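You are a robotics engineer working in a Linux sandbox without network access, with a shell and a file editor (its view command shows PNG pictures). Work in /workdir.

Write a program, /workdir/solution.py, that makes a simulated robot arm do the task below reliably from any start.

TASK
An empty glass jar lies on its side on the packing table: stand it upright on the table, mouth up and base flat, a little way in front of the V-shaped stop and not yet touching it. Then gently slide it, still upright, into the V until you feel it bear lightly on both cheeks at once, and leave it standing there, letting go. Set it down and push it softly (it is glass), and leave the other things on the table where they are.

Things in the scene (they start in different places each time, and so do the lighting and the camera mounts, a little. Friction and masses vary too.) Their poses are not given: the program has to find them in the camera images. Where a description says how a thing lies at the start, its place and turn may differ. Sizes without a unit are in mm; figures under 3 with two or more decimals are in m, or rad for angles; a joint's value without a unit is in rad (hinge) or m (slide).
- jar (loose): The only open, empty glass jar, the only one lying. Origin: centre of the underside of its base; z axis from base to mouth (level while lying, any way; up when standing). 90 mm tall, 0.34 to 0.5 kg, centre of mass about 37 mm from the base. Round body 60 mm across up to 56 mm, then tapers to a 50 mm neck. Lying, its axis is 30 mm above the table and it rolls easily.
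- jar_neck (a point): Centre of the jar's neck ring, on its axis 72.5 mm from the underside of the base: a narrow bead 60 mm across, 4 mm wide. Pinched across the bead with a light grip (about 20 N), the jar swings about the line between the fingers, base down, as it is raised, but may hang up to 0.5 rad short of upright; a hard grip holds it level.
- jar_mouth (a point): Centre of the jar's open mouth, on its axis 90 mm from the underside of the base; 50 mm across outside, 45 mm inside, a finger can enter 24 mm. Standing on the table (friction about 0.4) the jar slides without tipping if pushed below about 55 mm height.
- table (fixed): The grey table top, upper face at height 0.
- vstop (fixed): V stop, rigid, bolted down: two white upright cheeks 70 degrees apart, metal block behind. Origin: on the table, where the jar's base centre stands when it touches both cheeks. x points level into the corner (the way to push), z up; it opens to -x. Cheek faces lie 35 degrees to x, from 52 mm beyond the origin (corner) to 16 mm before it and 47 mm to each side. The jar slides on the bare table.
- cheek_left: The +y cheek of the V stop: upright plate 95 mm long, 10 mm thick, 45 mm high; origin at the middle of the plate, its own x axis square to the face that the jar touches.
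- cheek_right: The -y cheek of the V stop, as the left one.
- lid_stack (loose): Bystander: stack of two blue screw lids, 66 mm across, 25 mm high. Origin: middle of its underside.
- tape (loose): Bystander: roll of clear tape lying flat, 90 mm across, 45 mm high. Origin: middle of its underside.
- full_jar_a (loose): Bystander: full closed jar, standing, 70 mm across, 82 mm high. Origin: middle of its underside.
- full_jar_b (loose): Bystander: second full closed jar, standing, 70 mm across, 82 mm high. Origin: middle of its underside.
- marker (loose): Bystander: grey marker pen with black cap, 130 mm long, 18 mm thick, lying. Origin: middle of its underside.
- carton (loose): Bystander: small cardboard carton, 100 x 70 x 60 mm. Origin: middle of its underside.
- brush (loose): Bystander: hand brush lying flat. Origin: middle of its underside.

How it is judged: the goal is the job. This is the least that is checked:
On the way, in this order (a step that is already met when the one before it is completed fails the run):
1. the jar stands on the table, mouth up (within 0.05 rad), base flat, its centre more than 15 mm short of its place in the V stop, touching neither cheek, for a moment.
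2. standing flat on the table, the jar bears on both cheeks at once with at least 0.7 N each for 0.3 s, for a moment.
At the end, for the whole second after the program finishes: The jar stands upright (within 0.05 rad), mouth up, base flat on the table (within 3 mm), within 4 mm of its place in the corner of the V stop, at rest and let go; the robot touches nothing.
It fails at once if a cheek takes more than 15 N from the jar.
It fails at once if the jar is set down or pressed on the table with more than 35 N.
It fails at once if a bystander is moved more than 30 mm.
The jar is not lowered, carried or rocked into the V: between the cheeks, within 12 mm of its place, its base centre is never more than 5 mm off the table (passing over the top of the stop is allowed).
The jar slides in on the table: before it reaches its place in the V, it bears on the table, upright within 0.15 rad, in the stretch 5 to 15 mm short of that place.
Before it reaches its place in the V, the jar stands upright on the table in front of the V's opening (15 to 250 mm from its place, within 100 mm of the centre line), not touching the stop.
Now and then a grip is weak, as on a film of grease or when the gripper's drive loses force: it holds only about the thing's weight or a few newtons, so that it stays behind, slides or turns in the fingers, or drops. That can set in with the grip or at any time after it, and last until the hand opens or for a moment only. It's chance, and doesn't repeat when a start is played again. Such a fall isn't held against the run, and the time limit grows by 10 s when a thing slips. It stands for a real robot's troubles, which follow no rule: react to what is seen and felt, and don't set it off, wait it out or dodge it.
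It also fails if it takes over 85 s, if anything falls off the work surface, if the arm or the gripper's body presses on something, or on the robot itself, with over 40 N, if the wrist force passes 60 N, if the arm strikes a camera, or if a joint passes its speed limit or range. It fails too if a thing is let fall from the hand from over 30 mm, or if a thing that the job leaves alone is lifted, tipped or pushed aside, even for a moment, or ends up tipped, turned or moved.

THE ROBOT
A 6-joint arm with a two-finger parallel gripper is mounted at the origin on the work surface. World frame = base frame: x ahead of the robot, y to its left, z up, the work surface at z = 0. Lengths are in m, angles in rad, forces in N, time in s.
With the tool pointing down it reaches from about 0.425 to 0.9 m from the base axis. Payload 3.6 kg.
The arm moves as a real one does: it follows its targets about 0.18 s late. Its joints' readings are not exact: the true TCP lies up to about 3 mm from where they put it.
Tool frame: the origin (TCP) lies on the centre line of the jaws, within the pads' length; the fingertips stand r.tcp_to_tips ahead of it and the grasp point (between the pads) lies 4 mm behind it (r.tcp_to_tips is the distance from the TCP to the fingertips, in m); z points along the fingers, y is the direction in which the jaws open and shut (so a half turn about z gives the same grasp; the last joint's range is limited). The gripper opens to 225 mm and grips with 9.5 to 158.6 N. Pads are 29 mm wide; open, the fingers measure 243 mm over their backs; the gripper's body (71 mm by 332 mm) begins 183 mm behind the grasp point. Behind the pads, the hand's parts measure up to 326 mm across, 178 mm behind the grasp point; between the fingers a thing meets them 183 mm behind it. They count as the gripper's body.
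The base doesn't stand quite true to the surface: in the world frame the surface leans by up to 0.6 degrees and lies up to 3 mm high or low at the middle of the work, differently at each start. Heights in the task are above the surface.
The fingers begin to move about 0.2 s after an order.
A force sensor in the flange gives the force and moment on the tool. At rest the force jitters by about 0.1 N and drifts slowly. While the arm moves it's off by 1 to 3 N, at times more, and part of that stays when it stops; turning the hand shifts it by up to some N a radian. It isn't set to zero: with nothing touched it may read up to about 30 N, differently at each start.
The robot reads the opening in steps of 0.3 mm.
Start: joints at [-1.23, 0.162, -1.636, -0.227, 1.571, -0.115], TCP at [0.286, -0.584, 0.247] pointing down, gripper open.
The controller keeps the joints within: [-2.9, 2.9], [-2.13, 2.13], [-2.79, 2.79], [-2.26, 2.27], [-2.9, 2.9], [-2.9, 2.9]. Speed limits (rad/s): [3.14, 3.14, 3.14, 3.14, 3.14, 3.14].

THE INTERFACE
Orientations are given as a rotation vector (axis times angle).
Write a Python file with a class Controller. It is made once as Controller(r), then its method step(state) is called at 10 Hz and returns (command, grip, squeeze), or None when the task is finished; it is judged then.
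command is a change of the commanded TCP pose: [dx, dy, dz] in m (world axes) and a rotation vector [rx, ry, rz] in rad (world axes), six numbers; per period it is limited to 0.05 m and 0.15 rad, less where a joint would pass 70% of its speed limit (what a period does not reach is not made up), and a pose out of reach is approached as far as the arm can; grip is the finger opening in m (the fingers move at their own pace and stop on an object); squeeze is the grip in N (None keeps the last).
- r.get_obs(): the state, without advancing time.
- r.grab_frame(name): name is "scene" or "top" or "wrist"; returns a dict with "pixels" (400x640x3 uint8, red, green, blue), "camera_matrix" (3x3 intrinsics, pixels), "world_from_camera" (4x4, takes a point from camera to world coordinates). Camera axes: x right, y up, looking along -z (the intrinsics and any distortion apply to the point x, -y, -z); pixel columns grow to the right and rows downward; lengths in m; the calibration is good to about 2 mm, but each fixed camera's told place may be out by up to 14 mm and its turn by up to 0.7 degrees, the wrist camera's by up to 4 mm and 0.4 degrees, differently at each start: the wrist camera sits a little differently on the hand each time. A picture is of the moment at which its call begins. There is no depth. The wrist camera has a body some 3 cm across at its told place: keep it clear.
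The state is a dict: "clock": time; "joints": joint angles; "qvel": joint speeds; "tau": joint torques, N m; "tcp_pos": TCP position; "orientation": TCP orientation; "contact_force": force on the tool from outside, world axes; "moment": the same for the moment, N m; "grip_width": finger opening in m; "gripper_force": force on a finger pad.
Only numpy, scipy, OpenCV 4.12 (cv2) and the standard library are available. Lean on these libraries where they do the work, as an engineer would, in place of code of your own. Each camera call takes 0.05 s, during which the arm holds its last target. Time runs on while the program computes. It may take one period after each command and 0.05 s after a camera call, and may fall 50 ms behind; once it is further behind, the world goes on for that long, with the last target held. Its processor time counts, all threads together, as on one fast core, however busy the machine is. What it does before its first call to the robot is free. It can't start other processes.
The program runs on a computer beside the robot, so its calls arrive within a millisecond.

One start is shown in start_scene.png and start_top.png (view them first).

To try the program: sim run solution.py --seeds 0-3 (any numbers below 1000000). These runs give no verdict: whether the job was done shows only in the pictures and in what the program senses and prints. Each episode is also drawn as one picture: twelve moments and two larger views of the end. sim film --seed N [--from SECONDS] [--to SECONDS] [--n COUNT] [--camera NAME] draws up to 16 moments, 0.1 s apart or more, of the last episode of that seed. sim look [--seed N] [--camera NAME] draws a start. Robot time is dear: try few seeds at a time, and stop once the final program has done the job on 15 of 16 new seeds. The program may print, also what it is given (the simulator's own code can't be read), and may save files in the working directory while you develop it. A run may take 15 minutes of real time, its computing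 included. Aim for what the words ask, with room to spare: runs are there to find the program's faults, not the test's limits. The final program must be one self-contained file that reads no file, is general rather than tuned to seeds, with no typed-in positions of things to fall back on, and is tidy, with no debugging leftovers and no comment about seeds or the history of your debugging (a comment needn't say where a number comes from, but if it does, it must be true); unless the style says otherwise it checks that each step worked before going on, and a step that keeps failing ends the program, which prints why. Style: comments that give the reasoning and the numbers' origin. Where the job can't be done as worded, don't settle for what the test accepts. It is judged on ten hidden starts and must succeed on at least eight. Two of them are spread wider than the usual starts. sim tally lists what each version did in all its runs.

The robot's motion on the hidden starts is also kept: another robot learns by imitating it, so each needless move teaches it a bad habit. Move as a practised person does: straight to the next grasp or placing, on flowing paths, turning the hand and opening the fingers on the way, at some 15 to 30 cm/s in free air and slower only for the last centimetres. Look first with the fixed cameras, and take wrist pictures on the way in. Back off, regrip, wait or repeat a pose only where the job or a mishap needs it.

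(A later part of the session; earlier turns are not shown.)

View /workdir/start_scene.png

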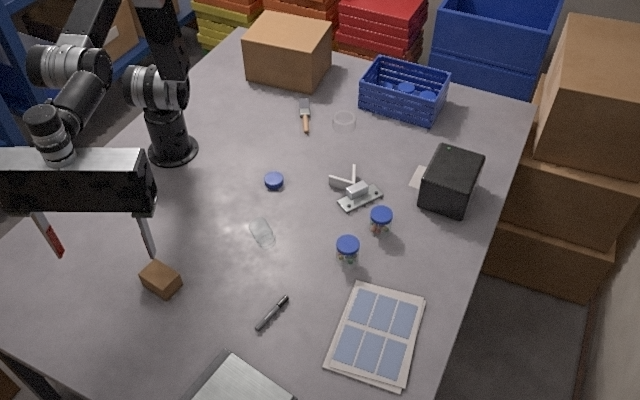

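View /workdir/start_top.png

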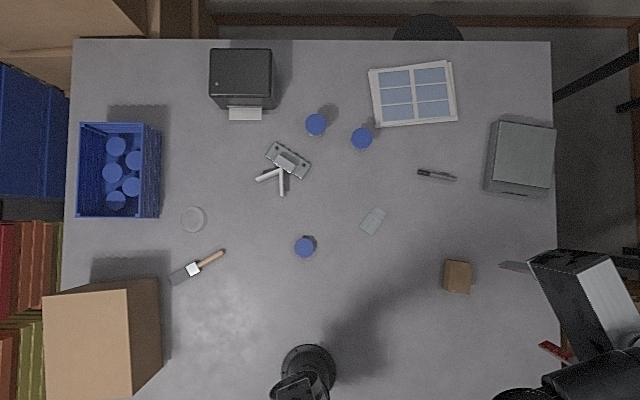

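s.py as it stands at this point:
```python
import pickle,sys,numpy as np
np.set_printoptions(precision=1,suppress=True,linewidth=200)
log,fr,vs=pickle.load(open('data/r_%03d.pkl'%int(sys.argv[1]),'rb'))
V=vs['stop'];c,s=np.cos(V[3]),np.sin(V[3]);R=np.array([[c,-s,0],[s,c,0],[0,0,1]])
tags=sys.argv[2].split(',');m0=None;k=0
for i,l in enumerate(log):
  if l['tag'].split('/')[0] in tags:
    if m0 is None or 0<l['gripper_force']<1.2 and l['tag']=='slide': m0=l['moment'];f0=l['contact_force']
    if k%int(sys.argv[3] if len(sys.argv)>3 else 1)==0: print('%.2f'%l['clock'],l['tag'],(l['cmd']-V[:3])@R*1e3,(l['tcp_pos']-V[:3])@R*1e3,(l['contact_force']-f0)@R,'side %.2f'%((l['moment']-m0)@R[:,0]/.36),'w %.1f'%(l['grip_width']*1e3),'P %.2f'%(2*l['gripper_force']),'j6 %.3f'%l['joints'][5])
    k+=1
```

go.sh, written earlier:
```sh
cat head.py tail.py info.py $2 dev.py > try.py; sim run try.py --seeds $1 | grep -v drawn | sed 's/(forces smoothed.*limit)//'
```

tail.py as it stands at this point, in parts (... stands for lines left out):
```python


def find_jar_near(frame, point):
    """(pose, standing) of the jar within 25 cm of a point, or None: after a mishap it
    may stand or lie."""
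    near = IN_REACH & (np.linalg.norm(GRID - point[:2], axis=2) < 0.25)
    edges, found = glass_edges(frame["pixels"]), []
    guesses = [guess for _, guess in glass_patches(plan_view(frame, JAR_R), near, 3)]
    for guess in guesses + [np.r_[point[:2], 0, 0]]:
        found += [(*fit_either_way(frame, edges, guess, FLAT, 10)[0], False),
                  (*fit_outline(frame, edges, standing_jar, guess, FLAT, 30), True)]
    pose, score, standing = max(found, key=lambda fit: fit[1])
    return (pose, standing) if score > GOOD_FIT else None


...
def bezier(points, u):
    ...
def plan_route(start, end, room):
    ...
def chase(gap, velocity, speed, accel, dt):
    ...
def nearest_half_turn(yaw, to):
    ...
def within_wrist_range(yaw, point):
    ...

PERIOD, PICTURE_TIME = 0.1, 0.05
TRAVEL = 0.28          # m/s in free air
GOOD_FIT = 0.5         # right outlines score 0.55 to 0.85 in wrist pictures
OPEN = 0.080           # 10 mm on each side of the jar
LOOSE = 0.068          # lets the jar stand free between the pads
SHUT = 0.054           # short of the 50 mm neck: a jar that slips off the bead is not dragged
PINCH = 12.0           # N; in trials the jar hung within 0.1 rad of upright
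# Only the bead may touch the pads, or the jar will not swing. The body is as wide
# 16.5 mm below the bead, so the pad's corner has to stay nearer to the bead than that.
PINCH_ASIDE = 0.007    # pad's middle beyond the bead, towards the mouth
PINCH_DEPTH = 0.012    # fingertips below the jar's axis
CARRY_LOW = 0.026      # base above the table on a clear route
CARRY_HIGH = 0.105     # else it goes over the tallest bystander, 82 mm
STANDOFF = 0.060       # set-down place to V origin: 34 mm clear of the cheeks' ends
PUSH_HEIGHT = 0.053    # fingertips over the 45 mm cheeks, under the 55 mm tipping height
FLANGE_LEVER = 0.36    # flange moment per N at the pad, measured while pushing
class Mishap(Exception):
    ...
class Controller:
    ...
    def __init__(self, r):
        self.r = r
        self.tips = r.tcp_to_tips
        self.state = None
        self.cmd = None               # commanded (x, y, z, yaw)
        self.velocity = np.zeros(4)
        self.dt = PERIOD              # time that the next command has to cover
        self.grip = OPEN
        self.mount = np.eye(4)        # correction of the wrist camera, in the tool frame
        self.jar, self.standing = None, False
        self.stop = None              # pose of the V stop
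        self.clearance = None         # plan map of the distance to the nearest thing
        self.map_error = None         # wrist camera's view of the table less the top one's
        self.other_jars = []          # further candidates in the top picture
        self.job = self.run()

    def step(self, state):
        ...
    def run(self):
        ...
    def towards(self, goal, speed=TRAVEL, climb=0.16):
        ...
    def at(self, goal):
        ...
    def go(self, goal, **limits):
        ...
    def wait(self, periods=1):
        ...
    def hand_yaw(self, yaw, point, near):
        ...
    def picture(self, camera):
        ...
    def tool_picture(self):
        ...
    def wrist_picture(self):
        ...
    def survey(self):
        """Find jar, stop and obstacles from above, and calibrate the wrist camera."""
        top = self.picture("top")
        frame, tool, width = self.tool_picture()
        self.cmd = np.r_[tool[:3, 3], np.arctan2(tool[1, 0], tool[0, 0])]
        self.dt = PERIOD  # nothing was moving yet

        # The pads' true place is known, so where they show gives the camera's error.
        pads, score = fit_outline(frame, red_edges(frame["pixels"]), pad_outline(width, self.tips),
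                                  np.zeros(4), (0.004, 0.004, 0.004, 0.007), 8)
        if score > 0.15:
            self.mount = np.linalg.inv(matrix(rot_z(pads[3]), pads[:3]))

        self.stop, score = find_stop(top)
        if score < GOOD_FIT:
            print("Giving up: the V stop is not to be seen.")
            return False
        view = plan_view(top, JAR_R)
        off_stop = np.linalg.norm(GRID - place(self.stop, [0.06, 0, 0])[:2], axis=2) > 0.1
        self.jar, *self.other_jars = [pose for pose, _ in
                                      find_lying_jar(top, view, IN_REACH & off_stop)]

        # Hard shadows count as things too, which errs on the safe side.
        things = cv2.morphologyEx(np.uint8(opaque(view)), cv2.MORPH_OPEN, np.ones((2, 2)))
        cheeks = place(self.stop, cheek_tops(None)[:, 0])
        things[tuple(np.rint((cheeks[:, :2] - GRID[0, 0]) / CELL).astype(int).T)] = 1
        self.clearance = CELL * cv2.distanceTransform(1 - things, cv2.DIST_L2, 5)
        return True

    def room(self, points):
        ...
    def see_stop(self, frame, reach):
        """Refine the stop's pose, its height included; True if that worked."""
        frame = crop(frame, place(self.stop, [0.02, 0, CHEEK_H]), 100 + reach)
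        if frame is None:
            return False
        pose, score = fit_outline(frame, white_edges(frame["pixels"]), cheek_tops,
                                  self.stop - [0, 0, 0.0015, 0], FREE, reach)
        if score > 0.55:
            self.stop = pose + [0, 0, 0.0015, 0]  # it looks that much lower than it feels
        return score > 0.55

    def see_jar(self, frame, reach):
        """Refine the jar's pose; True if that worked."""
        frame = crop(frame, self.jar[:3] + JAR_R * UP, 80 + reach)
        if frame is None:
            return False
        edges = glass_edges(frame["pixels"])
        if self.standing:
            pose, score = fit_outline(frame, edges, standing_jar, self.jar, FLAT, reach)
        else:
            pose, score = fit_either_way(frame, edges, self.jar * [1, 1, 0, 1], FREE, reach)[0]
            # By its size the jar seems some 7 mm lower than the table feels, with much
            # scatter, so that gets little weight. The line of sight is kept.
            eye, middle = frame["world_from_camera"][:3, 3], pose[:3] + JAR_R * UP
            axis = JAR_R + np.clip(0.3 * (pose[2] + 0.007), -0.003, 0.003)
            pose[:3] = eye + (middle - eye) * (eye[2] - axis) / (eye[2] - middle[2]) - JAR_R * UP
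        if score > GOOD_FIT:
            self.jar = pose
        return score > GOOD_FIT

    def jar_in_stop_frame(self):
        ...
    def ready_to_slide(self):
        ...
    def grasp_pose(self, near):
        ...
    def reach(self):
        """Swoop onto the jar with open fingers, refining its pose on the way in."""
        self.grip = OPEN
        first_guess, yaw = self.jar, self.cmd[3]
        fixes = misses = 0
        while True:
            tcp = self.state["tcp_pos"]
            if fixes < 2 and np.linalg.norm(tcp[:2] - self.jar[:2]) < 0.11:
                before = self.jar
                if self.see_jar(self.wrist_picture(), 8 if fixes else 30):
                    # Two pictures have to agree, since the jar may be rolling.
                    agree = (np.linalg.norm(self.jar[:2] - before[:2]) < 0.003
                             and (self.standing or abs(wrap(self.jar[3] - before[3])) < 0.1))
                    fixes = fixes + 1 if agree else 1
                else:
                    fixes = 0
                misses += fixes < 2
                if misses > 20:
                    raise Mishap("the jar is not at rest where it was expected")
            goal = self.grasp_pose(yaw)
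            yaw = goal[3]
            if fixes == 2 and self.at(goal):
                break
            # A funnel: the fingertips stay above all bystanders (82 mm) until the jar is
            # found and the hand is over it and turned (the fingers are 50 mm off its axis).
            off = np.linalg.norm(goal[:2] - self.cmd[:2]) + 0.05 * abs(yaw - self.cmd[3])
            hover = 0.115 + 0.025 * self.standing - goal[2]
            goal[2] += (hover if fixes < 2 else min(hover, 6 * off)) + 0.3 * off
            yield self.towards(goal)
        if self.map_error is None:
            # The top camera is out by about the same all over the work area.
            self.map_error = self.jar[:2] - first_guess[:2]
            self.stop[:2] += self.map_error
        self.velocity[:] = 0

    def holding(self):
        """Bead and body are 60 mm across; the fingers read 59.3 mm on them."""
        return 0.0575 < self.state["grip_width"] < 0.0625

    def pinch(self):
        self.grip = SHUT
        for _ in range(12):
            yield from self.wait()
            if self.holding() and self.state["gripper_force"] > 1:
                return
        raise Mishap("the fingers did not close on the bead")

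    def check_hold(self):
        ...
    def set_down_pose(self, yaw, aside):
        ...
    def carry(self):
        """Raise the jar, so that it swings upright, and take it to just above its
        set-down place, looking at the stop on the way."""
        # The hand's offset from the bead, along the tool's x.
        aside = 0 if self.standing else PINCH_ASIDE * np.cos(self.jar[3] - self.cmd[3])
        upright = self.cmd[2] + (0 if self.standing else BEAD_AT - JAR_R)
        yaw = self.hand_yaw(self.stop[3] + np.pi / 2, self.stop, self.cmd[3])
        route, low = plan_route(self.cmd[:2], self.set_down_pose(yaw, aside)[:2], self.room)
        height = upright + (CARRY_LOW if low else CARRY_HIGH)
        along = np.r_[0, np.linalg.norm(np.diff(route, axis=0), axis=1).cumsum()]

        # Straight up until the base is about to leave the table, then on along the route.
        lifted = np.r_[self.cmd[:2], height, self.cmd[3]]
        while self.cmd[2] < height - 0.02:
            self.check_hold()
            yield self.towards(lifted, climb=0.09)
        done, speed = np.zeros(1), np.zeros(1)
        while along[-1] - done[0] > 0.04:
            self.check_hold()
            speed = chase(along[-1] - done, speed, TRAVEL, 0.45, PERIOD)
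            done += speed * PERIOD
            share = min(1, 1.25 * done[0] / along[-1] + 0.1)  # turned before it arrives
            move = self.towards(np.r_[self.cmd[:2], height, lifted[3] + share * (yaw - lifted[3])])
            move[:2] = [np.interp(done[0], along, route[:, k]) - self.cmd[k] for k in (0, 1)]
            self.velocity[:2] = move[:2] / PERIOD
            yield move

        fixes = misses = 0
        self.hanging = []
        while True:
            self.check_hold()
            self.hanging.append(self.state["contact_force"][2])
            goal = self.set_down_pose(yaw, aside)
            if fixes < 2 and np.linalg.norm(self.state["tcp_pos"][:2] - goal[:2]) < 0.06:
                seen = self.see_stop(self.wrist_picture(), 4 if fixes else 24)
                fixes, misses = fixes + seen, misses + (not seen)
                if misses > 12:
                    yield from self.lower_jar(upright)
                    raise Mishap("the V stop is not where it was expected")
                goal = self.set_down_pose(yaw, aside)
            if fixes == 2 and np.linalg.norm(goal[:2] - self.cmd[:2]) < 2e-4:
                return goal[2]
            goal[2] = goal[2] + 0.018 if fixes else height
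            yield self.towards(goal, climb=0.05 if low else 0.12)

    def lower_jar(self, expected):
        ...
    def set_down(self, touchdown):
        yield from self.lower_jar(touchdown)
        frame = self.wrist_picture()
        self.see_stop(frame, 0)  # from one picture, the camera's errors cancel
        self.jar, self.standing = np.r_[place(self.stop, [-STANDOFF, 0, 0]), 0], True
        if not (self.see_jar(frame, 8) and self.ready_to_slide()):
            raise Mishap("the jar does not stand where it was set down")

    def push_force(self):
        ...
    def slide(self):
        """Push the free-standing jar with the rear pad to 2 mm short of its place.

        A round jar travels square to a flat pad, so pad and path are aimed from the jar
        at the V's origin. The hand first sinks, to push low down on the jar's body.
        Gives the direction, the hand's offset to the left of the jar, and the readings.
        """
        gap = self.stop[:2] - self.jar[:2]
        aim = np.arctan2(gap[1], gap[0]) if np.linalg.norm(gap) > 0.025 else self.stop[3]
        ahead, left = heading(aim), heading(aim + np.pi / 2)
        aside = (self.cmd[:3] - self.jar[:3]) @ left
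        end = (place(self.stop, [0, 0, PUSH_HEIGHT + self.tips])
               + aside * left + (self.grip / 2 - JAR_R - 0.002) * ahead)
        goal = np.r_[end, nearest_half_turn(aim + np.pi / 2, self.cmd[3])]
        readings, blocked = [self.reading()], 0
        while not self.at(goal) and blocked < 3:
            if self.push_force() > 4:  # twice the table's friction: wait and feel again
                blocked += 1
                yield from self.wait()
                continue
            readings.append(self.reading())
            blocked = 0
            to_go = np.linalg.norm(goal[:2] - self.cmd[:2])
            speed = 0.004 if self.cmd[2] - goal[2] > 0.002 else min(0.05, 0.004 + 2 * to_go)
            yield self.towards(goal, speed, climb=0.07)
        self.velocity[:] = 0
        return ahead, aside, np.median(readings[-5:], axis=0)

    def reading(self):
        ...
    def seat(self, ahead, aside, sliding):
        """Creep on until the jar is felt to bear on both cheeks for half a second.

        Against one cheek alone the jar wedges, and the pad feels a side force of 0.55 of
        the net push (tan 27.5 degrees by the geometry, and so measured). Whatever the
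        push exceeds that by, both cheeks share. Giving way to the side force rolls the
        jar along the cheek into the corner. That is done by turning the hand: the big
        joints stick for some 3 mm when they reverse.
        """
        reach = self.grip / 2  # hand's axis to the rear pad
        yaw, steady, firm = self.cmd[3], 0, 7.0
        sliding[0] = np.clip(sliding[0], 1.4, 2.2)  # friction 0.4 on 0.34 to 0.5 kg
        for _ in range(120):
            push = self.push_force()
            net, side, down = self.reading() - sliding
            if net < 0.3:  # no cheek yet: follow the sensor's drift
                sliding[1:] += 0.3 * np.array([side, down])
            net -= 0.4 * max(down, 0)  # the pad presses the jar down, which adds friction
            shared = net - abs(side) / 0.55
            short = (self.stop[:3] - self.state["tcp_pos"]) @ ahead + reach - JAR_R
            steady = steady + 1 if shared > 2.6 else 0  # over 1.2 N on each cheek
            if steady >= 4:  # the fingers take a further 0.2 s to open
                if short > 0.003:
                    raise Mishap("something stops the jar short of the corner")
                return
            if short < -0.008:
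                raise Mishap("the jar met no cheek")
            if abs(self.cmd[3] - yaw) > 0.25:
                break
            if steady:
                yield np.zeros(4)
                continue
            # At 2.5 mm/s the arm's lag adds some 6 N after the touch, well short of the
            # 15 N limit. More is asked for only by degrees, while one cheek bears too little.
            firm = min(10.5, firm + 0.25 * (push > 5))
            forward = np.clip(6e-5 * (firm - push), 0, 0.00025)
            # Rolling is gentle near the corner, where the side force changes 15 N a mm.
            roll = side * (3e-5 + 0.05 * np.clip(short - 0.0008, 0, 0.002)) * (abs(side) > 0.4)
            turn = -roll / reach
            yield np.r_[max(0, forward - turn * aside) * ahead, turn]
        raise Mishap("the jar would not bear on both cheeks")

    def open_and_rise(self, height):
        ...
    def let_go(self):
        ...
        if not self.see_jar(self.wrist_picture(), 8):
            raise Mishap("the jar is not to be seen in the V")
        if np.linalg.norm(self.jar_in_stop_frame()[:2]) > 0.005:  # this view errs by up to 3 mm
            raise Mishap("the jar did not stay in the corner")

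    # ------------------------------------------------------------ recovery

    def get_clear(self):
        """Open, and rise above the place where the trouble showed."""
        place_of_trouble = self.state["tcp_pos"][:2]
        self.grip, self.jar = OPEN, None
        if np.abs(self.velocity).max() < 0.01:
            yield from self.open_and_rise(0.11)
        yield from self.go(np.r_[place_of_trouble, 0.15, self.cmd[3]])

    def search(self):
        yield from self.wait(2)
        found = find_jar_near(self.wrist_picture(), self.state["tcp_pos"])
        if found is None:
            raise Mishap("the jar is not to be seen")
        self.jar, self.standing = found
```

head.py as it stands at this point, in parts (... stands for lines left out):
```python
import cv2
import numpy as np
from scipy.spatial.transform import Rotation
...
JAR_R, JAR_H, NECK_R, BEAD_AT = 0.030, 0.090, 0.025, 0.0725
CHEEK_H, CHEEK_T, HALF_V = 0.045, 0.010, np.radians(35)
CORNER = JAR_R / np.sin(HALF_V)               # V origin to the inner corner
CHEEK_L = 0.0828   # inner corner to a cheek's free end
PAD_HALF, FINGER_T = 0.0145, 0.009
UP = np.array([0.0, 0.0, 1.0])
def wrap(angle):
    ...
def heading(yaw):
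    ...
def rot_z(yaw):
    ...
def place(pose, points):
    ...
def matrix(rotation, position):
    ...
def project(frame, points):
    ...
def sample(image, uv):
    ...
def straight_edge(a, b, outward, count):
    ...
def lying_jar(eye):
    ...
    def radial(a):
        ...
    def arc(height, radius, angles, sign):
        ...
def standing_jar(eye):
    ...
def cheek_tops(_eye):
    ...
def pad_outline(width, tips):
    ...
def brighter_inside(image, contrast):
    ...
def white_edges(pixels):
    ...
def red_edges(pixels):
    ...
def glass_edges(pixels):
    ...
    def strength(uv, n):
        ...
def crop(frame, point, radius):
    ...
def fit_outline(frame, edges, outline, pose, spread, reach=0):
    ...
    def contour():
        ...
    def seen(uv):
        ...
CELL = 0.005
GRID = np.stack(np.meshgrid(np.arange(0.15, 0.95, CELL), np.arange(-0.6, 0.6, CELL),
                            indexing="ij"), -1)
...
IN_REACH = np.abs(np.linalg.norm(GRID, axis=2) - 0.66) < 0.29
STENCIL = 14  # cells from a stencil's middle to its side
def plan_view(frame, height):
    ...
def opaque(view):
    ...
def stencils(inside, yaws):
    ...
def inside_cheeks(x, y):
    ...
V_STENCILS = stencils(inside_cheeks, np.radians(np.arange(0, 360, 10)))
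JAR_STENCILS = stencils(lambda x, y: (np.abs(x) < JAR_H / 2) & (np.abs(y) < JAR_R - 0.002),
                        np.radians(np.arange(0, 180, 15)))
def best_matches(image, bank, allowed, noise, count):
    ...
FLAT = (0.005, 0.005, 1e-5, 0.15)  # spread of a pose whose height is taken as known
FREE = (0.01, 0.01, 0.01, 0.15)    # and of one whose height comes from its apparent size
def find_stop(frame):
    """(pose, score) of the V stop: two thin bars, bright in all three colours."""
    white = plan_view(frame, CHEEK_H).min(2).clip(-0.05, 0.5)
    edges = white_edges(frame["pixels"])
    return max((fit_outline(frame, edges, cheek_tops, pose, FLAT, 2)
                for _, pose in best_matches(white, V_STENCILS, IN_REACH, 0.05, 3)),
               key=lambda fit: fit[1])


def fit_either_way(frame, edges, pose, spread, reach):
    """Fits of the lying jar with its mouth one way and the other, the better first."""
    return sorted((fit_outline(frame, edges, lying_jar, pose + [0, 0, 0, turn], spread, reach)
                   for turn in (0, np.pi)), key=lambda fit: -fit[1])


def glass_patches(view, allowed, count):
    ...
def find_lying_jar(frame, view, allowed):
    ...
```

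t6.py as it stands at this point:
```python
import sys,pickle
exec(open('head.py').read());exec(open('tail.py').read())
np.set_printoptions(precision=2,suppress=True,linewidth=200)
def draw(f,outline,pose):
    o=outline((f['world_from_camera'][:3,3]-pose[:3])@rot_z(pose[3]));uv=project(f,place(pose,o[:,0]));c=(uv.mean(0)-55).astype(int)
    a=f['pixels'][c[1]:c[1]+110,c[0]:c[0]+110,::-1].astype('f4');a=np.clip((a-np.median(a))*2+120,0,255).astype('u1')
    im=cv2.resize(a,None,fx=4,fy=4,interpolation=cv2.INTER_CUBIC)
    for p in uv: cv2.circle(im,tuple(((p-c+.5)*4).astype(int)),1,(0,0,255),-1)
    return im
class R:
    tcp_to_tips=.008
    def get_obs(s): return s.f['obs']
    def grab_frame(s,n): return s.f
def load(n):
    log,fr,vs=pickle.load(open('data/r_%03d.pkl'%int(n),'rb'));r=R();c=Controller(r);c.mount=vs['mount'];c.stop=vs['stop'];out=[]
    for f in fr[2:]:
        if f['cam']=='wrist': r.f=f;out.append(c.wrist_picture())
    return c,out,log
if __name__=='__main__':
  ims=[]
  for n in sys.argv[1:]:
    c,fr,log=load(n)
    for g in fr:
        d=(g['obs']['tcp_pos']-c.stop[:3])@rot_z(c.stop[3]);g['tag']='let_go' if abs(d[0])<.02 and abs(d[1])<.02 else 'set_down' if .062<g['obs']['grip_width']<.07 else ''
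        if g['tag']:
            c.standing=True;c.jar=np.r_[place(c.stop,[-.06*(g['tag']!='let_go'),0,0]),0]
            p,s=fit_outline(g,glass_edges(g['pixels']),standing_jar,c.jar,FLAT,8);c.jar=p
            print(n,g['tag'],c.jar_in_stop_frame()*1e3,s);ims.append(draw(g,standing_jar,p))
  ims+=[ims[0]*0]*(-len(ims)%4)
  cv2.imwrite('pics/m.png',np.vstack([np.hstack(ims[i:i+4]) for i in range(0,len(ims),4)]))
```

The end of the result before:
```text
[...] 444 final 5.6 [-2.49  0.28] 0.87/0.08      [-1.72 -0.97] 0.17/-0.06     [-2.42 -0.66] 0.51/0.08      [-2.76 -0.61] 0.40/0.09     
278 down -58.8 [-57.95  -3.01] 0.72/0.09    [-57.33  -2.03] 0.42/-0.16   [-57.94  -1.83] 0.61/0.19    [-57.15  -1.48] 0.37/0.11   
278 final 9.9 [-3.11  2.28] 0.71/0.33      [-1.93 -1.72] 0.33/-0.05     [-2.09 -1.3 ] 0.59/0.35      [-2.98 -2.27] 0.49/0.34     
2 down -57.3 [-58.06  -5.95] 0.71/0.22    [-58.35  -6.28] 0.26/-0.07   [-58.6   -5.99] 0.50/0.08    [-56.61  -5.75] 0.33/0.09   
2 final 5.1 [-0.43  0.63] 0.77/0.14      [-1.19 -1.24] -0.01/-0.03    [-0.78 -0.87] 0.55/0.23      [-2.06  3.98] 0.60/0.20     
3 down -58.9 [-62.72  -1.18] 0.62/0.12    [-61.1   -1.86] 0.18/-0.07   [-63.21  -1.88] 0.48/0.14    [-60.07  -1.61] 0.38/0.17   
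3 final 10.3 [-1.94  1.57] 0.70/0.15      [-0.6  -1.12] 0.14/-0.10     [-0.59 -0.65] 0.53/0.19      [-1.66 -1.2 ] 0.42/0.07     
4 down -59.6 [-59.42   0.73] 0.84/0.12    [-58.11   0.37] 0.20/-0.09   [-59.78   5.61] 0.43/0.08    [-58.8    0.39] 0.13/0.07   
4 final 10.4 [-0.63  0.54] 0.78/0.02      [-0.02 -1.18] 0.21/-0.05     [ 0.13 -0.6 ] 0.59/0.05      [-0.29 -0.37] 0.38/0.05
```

```bash
cd /workdir; python3 - <<'E'
s=open('tail.py').read()
def rep(a,b,new):
    global s
    i=s.index(a);j=s.index(b,i) if b else len(s);s=s[:i]+new+s[j:]
def sub(a,b):
    global s
    assert a in s,a
    s=s.replace(a,b)
rep("def find_jar_near","# -------",'''def find_jar_anyhow(frame, point, radius):
    """(pose, standing) of the jar within `radius` of a point, or None: after a mishap it
    may stand or lie."""
    near = IN_REACH & (np.linalg.norm(GRID - point[:2], axis=2) < radius)
    edges, found = glass_edges(frame["pixels"]), []
    guesses = [guess for _, guess in glass_patches(plan_view(frame, JAR_R), near, 3)]
    for guess in guesses + [np.r_[point[:2], 0, 0]]:
        found += [(*fit_either_way(frame, edges, guess, FLAT, 10)[0], False),
                  (*fit_outline(frame, edges, standing_jar, guess, FLAT, 30), True)]
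    pose, score, standing = max(found, key=lambda fit: fit[1])
    return (pose, standing) if score > GOOD_FIT else None


''')
sub("PINCH = 12.0 ","PINCH = 14.0 ");sub("PINCH_ASIDE = 0.007 ","PINCH_ASIDE = 0.006 ")
sub('''        self.other_jars = []          # further candidates in the top picture
''','''        self.candidates = []          # where the top picture may show the jar
        self.stop_heights = []        # table height at the stop, by each wrist picture
        self.hanging = []             # vertical force readings with the jar in the air
        self.home = None              # the start pose, out of the top camera's way
''')
sub('''        self.dt = PERIOD  # nothing''','''        self.home, self.dt = self.cmd, PERIOD  # nothing''')
sub('''        self.jar, *self.other_jars = [pose for pose, _ in
                                      find_lying_jar(top, view, IN_REACH & off_stop)]
''','''        self.candidates = [pose for pose, _ in find_lying_jar(top, view, IN_REACH & off_stop)]
        self.jar = self.candidates[0]
''')
rep("        pose, score = fit_outline(frame, white_edges(frame[\"pixels\"]), cheek_tops,\n","    def see_jar",'''        edges = white_edges(frame["pixels"])
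        pose, score = fit_outline(frame, edges, cheek_tops, self.stop * [1, 1, 0, 1], FREE, reach)
        if score < GOOD_FIT:
            return False
        # The height comes from the cheeks' apparent length. The hand's shadow on their
        # ends can spoil that, hence the median, with the nominal 0 as one vote.
        self.stop_heights.append(pose[2] + 0.0015)  # it looked that much lower than it felt
        pose[2] = np.clip(np.median([0] + self.stop_heights), -0.006, 0.006)
        self.stop, _ = fit_outline(frame, edges, cheek_tops, pose, FLAT, 0)
        return True

''')
sub("first_guess, yaw = self.jar, self.cmd[3]","yaw = self.cmd[3]")
sub('''            self.map_error = self.jar[:2] - first_guess[:2]
''','''            error = min((self.jar[:2] - pose[:2] for pose in self.candidates), key=np.linalg.norm)
            self.map_error = error * (np.linalg.norm(error) < 0.04)
''')
sub('''        """Bead and body are 60 mm across; the fingers read 59.3 mm on them."""
        return 0.0575 < self.state["grip_width"] < 0.0625''','''        """The fingers read 59.3 mm on the bead, less as it nears a pad's edge, and SHUT
        once it is gone."""
        return SHUT + 0.001 < self.state["grip_width"] < 0.0625''')
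sub('''            if self.holding() and self.state["gripper_force"] > 1:''','''            if self.holding() and self.state["gripper_force"] > 0.5:''')
sub("yield self.towards(lifted, climb=0.09)","yield self.towards(lifted, climb=0.09 if self.cmd[2] < upright else 0.16)")
sub("self.see_jar(frame, 8) and self.ready_to_slide()","self.see_jar(frame, 16) and self.ready_to_slide()")
sub("aside = (self.cmd[:3] - self.jar[:3]) @ left","aside = np.clip((self.cmd[:3] - self.jar[:3]) @ left, -0.008, 0.008)  # stay on the pad")
sub("JAR_R - 0.002) * ahead","JAR_R - 0.0025) * ahead");sub("to 2 mm short","to 2.5 mm short")
sub('''            speed = 0.004 if self.cmd[2] - goal[2] > 0.002 else min(0.05, 0.004 + 2 * to_go)
''','''            # Slow where the pad meets the jar, and again where the jar nears the cheeks.
            gone = np.linalg.norm(self.cmd[:2] - start[:2])
            speed = min(0.05, 0.008 + 2.5 * gone, 0.004 + 2 * to_go)
''')
sub("readings, blocked = [self.reading()], 0","start, readings, blocked = self.cmd, [self.reading()], 0")
sub("firm + 0.25 * (push > 5))","firm + 0.25 * (shared > 0.7))")
sub("steady, firm = self.cmd[3], 0, 7.0","steady, firm = self.cmd[3], 0, 7.5")
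sub("(3e-5 + 0.05 *","(5.5e-5 + 0.05 *")
rep("    def get_clear",None,'''    def get_clear(self):
        """Stop, open and rise to where the wrist camera has a view of the table."""
        self.jar = None
        self.trouble = self.state["tcp_pos"]
        if self.state["grip_width"] < SHUT + 0.001:  # empty: no need to wait for the fingers
            self.grip, self.velocity[:2] = OPEN, 0
            yield from self.go(np.r_[self.cmd[:2], 0.15, self.cmd[3]])
        else:
            yield from self.open_and_rise(0.15)

    def search(self):
        """Find the jar again: from here, then from higher up, then with the top camera."""
        # The camera sees best some 8 cm out along the tool's x.
        higher = np.r_[self.trouble[:2] - 0.05 * heading(self.cmd[3])[:2], 0.25, self.cmd[3]]
        for view in (self.cmd, higher):
            yield from self.go(view)
            yield from self.wait(2)
            found = find_jar_anyhow(self.wrist_picture(), self.trouble, 0.3)
            if found:
                break
        if not found and self.map_error is None and len(self.candidates) > 1:
            del self.candidates[0]  # what the top camera took for the jar was something else
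            found = self.candidates[0], False
        if not found:
            yield from self.go(self.home)
            yield from self.wait(3)
            found = find_jar_anyhow(self.picture("top"), self.trouble, 1.0)
        if not found:
            raise Mishap("the jar is not to be seen")
        self.jar, self.standing = found
''')
sub('''        self.home = None ''','''        self.trouble = None           # where the hand was at the last mishap
        self.home = None ''')
open('tail.py','w').write(s)
E
cat > rel.py <<'E'

_R2=Controller
class Controller(_R2):
    def let_go(s):
        s.wrist_picture();s.grip=OPEN
        yield from s.wait(8);s.wrist_picture()
        yield from super().let_go()
E
sh go.sh 0-2 rel.py; cat > t10.py <<'E'
exec(open('t6.py').read().split("if __name__")[0])
rows=[]
for n in sys.argv[1:]:
    c,fr,log=load(n);t=[]
    for g in fr[-3:]:
        V,_=fit_outline(g,white_edges(g['pixels']),cheek_tops,c.stop,FLAT,0);V=c.stop
        p,s=fit_outline(g,glass_edges(g['pixels']),standing_jar,np.r_[V[:3],0],FLAT,0);print(n,(p-V)[:3]@rot_z(V[3])*1e3,round(s,2),(g['obs']['tcp_pos']-V[:3])@rot_z(V[3])*1e3)
        u=np.arange(-.05,.05,.0002);X,Y=np.meshgrid(u,-u);im=sample(g['pixels'],project(g,place(V,np.dstack([X,Y,X*0+.0715])))).astype('f4')
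        im=np.clip((im-np.median(im[150:350,150:350]))*4+128,0,255).astype('u1')
        for a in np.arange(16)*np.pi/8: cv2.circle(im,(int(250+112*np.cos(a)),int(250+112*np.sin(a))),2,(255,0,0),-1)
        t.append(im)
    rows.append(np.hstack(t))
cv2.imwrite('pics/m.png',np.vstack(rows)[...,::-1])
E
python3 t10.py 958 444 448
```

View /workdir/pics/m.png

```text
seed 0: ran (15.56 s, 0.11 s of it while the program computed)
  peaks : {'wrist_N': 12.38, 'joint_speed': 0.37}
  printed:
    pinch 2.7 [ 0.461  -0.2622 -0.0002  5.6265] False yaw -0.66
    down 6.2-7.6 err 5.0 peak 15.2 V [ 0.5582  0.2761  0.0022 -0.0634] jar [-64.2966  -6.6895   0.    ]
    seat 10.0-12.3 peak 8.2 net 6.5 side 0.4 down 1.8 turn 0.021 short -0.8
    final [-3.1458  0.835   0.    ]
    Done: the jar stands in the V.
    data/r_958.pkl
seed 1: ran (16.01 s, 0.11 s of it while the program computed)
  peaks : {'wrist_N': 7.62, 'joint_speed': 0.45}
  printed:
    pinch 3.0 [ 0.4381 -0.1885  0.0008  1.3392] False yaw -1.80
    down 5.9-7.8 err 1.2 peak 8.7 V [ 0.4945  0.2195 -0.0004  0.1927] jar [-59.8933   0.9732   0.    ]
    seat 10.3-12.8 peak 7.3 net 5.9 side -1.3 down 2.3 turn -0.020 short -1.4
    final [-0.9683  0.0301 -0.    ]
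    Done: the jar stands in the V.
    data/r_444.pkl
seed 2: ran (15.79 s, 0.09 s of it while the program computed)
  peaks : {'wrist_N': 7.66, 'joint_speed': 0.53}
  printed:
    pinch 2.7 [ 0.5237 -0.2939 -0.0029  3.8394] False yaw -2.44
    down 6.0-7.3 err 5.4 peak 9.7 V [ 0.6528  0.1815 -0.0009 -0.057 ] jar [-59.887  -12.6777  -0.    ]
    seat 9.7-12.5 peak 7.4 net 5.9 side -1.4 down 1.9 turn -0.028 short -1.7
    final [-1.2124 -0.0729 -0.    ]
    Done: the jar stands in the V.
    data/r_448.pkl
3 run
958 [-0.57  1.01  0.  ] 0.54 [ 4.72  1.19 60.9 ]
958 [-2.83  0.54  0.  ] 0.61 [ 5.6   1.48 61.62]
958 [-1.68  0.37  0.  ] 0.65 [  5.77   1.2  121.07]
444 [-1.02  1.09  0.  ] 0.7 [ 5.46  4.75 60.92]
444 [-1.22  0.74  0.  ] 0.75 [ 6.53  4.38 61.63]
444 [-0.16  0.13 -0.  ] 0.85 [  6.53   4.4  122.97]
448 [ 0.78  1.12 -0.  ] 0.59 [ 4.14  7.87 61.02]
448 [-1.28  0.23 -0.  ] 0.72 [ 5.08  7.83 61.75]
448 [-0.26 -0.06 -0.  ] 0.73 [  5.11   7.4  123.87]
```

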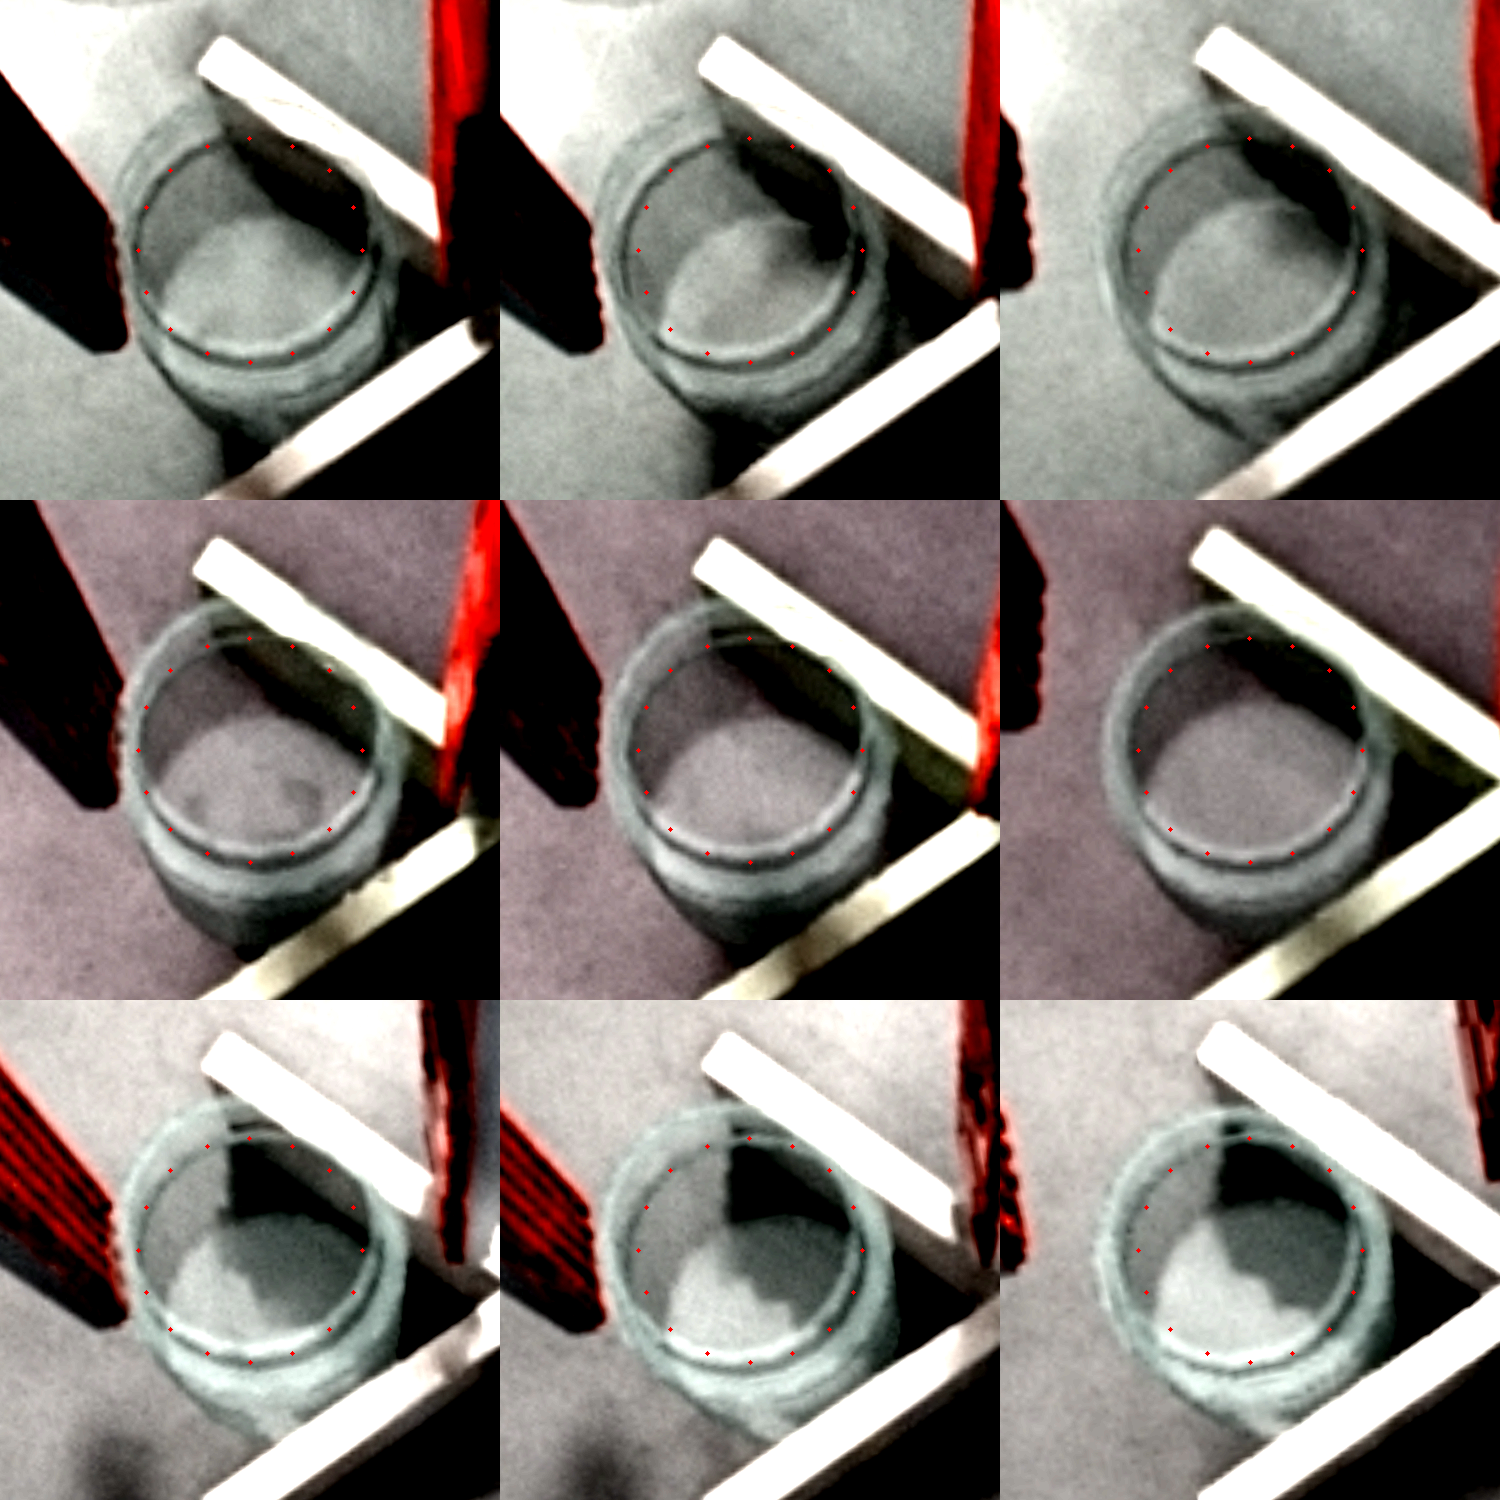

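```bash
cd /workdir; cat > t11.py <<'E'
exec(open('t6.py').read().split("if __name__")[0])
t=[]
for n in sys.argv[1:]:
    c,fr,log=load(n)
    a=[g for g in fr if g['obs']['grip_width']<.061][-1];b=[g for g in fr if g['obs']['clock']>a['obs']['clock']][0]
    for g in(a,b):
        im=g['pixels'][165:285,285:405,::-1].astype('f4');im=np.clip((im-np.median(im))*3+128,0,255).astype('u1')
        t.append(cv2.resize(im,None,fx=3,fy=3,interpolation=cv2.INTER_CUBIC));cv2.putText(t[-1],n,(5,20),0,.7,(0,255,255),2)
t+=[t[0]*0]*(-len(t)%4)
cv2.imwrite('pics/m.png',np.vstack([np.hstack(t[i:i+4]) for i in range(0,len(t),4)]))
E
python3 t11.py 958 444 448 804 246 278; python3 s.py 448 carry,set_down | cut -c1-140
```

View /workdir/pics/m.png

```text
3.09 carry [-126.2 -504.9   28.5] [-125.8 -505.3   25. ] [0. 0. 0.] side 0.00 w 59.3 P 35.34 j6 1.752
3.19 carry [-126.2 -504.9   37.5] [-125.9 -505.3   24.9] [ 0.2 -1.7  1.5] side -0.38 w 59.3 P 28.00 j6 1.752
3.29 carry [-126.2 -504.9   46.5] [-126.4 -504.9   25. ] [ 3.8 -3.6 -1.9] side -1.45 w 59.3 P 28.00 j6 1.752
3.39 carry [-126.2 -504.9   55.5] [-130.2 -502.1   27.3] [-0.3 -0.6 -5.9] side 0.33 w 59.3 P 28.00 j6 1.752
3.49 carry [-126.2 -504.9   64.5] [-129.4 -502.7   36.5] [-0.1 -0.8 -4. ] side 0.29 w 59.3 P 28.00 j6 1.752
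3.59 carry [-126.2 -504.9   73.5] [-127.7 -503.9   47.5] [ 1.2 -1.3 -3.1] side 0.07 w 59.3 P 28.00 j6 1.752
3.69 carry [-122.9 -499.    82.8] [-126.9 -504.5   57.7] [ 0.7 -1.6 -3.1] side 0.07 w 59.3 P 28.00 j6 1.752
3.79 carry [-116.6 -487.1   89.1] [-126.2 -504.4   67.4] [-0.2 -1.8 -3.6] side -0.31 w 59.3 P 28.00 j6 1.752
3.89 carry [-108.4 -468.5   92.4] [-124.1 -501.    76.5] [-0.3 -2.3 -4.3] side -0.62 w 59.3 P 28.00 j6 1.745
3.99 carry [ -99.8 -443.    92.5] [-119.6 -492.7   84.2] [-0.6 -3.4 -4.4] side -1.87 w 59.3 P 27.99 j6 1.719
4.09 carry [ -93.6 -415.7   92.5] [-112.6 -478.4   89.5] [ 1.3 -4.9 -4.6] side -0.86 w 59.3 P 27.99 j6 1.699
4.19 carry [ -89.8 -387.9   92.5] [-104.1 -457.9   92.4] [-0.5 -1.5 -4.7] side -0.22 w 59.3 P 27.99 j6 1.688
4.29 carry [ -88.1 -360.    92.5] [ -93.7 -435.    96.4] [ 3.2 -2.5 -3. ] side -0.86 w 59.3 P 27.99 j6 1.681
4.39 carry [ -88.  -332.    92.5] [ -87.8 -408.4   97.4] [-0.4 -2.8 -4.9] side 0.00 w 59.3 P 27.99 j6 1.674
4.49 carry [ -89.1 -304.    92.5] [ -85.5 -380.2   96.8] [-0.6 -0.4 -3.4] side 0.03 w 59.3 P 27.99 j6 1.668
4.59 carry [ -91.  -276.1   92.5] [ -85.2 -351.6   96. ] [ 1.9 -1.6 -4.5] side 0.13 w 59.3 P 27.99 j6 1.661
4.69 carry [ -93.1 -248.2   92.5] [ -85.5 -323.4   95.9] [ 1.5 -2.3 -2.9] side 0.08 w 59.3 P 27.99 j6 1.654
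4.79 carry [ -95.2 -220.2   92.5] [ -86.6 -295.4   95.9] [ 2.7 -0.2 -5.2] side 0.19 w 59.3 P 27.99 j6 1.648
4.89 carry [ -96.8 -192.3   92.5] [ -88.3 -267.3   95.9] [ 1.7 -2.9 -4.4] side 0.22 w 59.3 P 27.99 j6 1.642
4.99 carry [ -97.5 -164.3   92.5] [ -90.3 -239.3   95.9] [ 0.3 -2.7 -7.6] side 0.20 w 59.3 P 27.99 j6 1.637
5.09 carry [ -96.9 -136.3   92.5] [ -92.1 -211.3   95.8] [ 2.  -2.6 -7.3] side 0.31 w 59.3 P 27.99 j6 1.633
5.19 carry [ -94.5 -108.4   92.5] [ -93.5 -183.2   95.8] [ 3.3 -1.7 -6.7] side 0.36 w 59.3 P 27.99 j6 1.630
5.29 carry [-89.9 -80.8  92.5] [ -95.9 -155.2   95.8] [-0.8 -0.3 -6.4] side 0.47 w 59.3 P 27.99 j6 1.629
5.39 carry [-83.4 -56.2  92.5] [ -95.2 -127.4   96.2] [-0.3  0.9 -5.9] side 0.45 w 59.3 P 28.00 j6 1.634
5.49 carry [-76.3 -36.4  92.5] [-90.5 -99.9  97.5] [ 0.5 -0.3 -4.7] side 0.63 w 59.3 P 28.00 j6 1.666
5.59 carry [-69.  -21.6  92.5] [-85.2 -74.1  97.9] [-0.2  1.8 -4. ] side 0.93 w 59.3 P 28.00 j6 1.703
5.69 carry [-62.3  -8.3  89.9] [-79.2 -51.7  98. ] [ 2.4  0.6 -5.5] side 1.07 w 59.3 P 28.00 j6 1.738
5.84 carry [-60.3  -5.6  89.4] [-70.4 -28.1  97.4] [ 1.3 -0.8 -2.9] side 0.74 w 59.3 P 28.00 j6 1.775
5.99 set_down/set_down/lower_jar [-60.3  -5.6  85.5] [-64.2 -13.5  93.4] [ 2.2  0.4 -5.3] side 1.29 w 59.3 P 28.00 j6 1.791
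6.09 set_down/set_down/lower_jar [-60.3  -5.6  82.7] [-62.   -8.9  91.2] [ 2.  -0.5 -3.4] side 0.72 w 59.3 P 28.00 j6 1.795
6.19 set_down/set_down/lower_jar [-60.3  -5.6  80.8] [-62.9  -7.4  87.1] [ 0.1 -1.  -6.2] side 0.51 w 59.3 P 28.00 j6 1.796
6.29 set_down/set_down/lower_jar [-60.3  -5.6  79.5] [-61.1  -6.5  85.1] [ 2.  -1.3 -4.8] side 0.35 w 59.3 P 28.00 j6 1.797
6.39 set_down/set_down/lower_jar [-60.3  -5.6  78.6] [-58.6  -5.7  84.5] [ 1.6 -0.9 -5.4] side 0.49 w 59.3 P 28.00 j6 1.797
6.49 set_down/set_down/lower_jar [-60.3  -5.6  77.9] [-57.1  -5.2  83.9] [ 2.3 -0.9 -3.5] side 0.56 w 59.3 P 28.00 j6 1.798
6.59 set_down/set_down/lower_jar [-60.3  -5.6  77.2] [-58.   -5.4  81.8] [ 1.7 -1.3 -4.9] side 0.39 w 59.3 P 28.00 j6 1.798
6.69 set_down/set_down/lower_jar [-60.3  -5.6  76.5] [-59.   -5.6  80. ] [ 1.8 -1.  -5.2] side 0.43 w 59.3 P 28.00 j6 1.798
6.79 set_down/set_down/lower_jar [-60.3  -5.6  75.8] [-59.5  -5.7  78.8] [ 2.4 -0.7 -4.7] side 0.37 w 59.3 P 28.00 j6 1.798
6.89 set_down/set_down/lower_jar [-60.3  -5.6  75.1] [-59.8  -5.8  77.8] [ 2.4 -0.9 -4. ] side 0.42 w 59.3 P 28.00 j6 1.798
6.99 set_down/set_down/lower_jar [-60.3  -5.6  76. ] [-59.9  -5.8  77. ] [ 1.5 -2.1 -1.5] side -0.33 w 59.3 P 28.00 j6 1.798
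7.09 set_down/set_down/lower_jar/wait [-60.3  -5.6  76. ] [-59.6  -5.7  76.8] [-1.4 -3.1  4.7] side -1.48 w 59.3 P 28.00 j6 1.798
7.19 set_down/set_down/lower_jar/wait [-60.3  -5.6  76. ] [-59.6  -5.7  76.8] [-1.3 -3.2  5. ] side -1.46 w 59.3 P 28.00 j6 1.798
```

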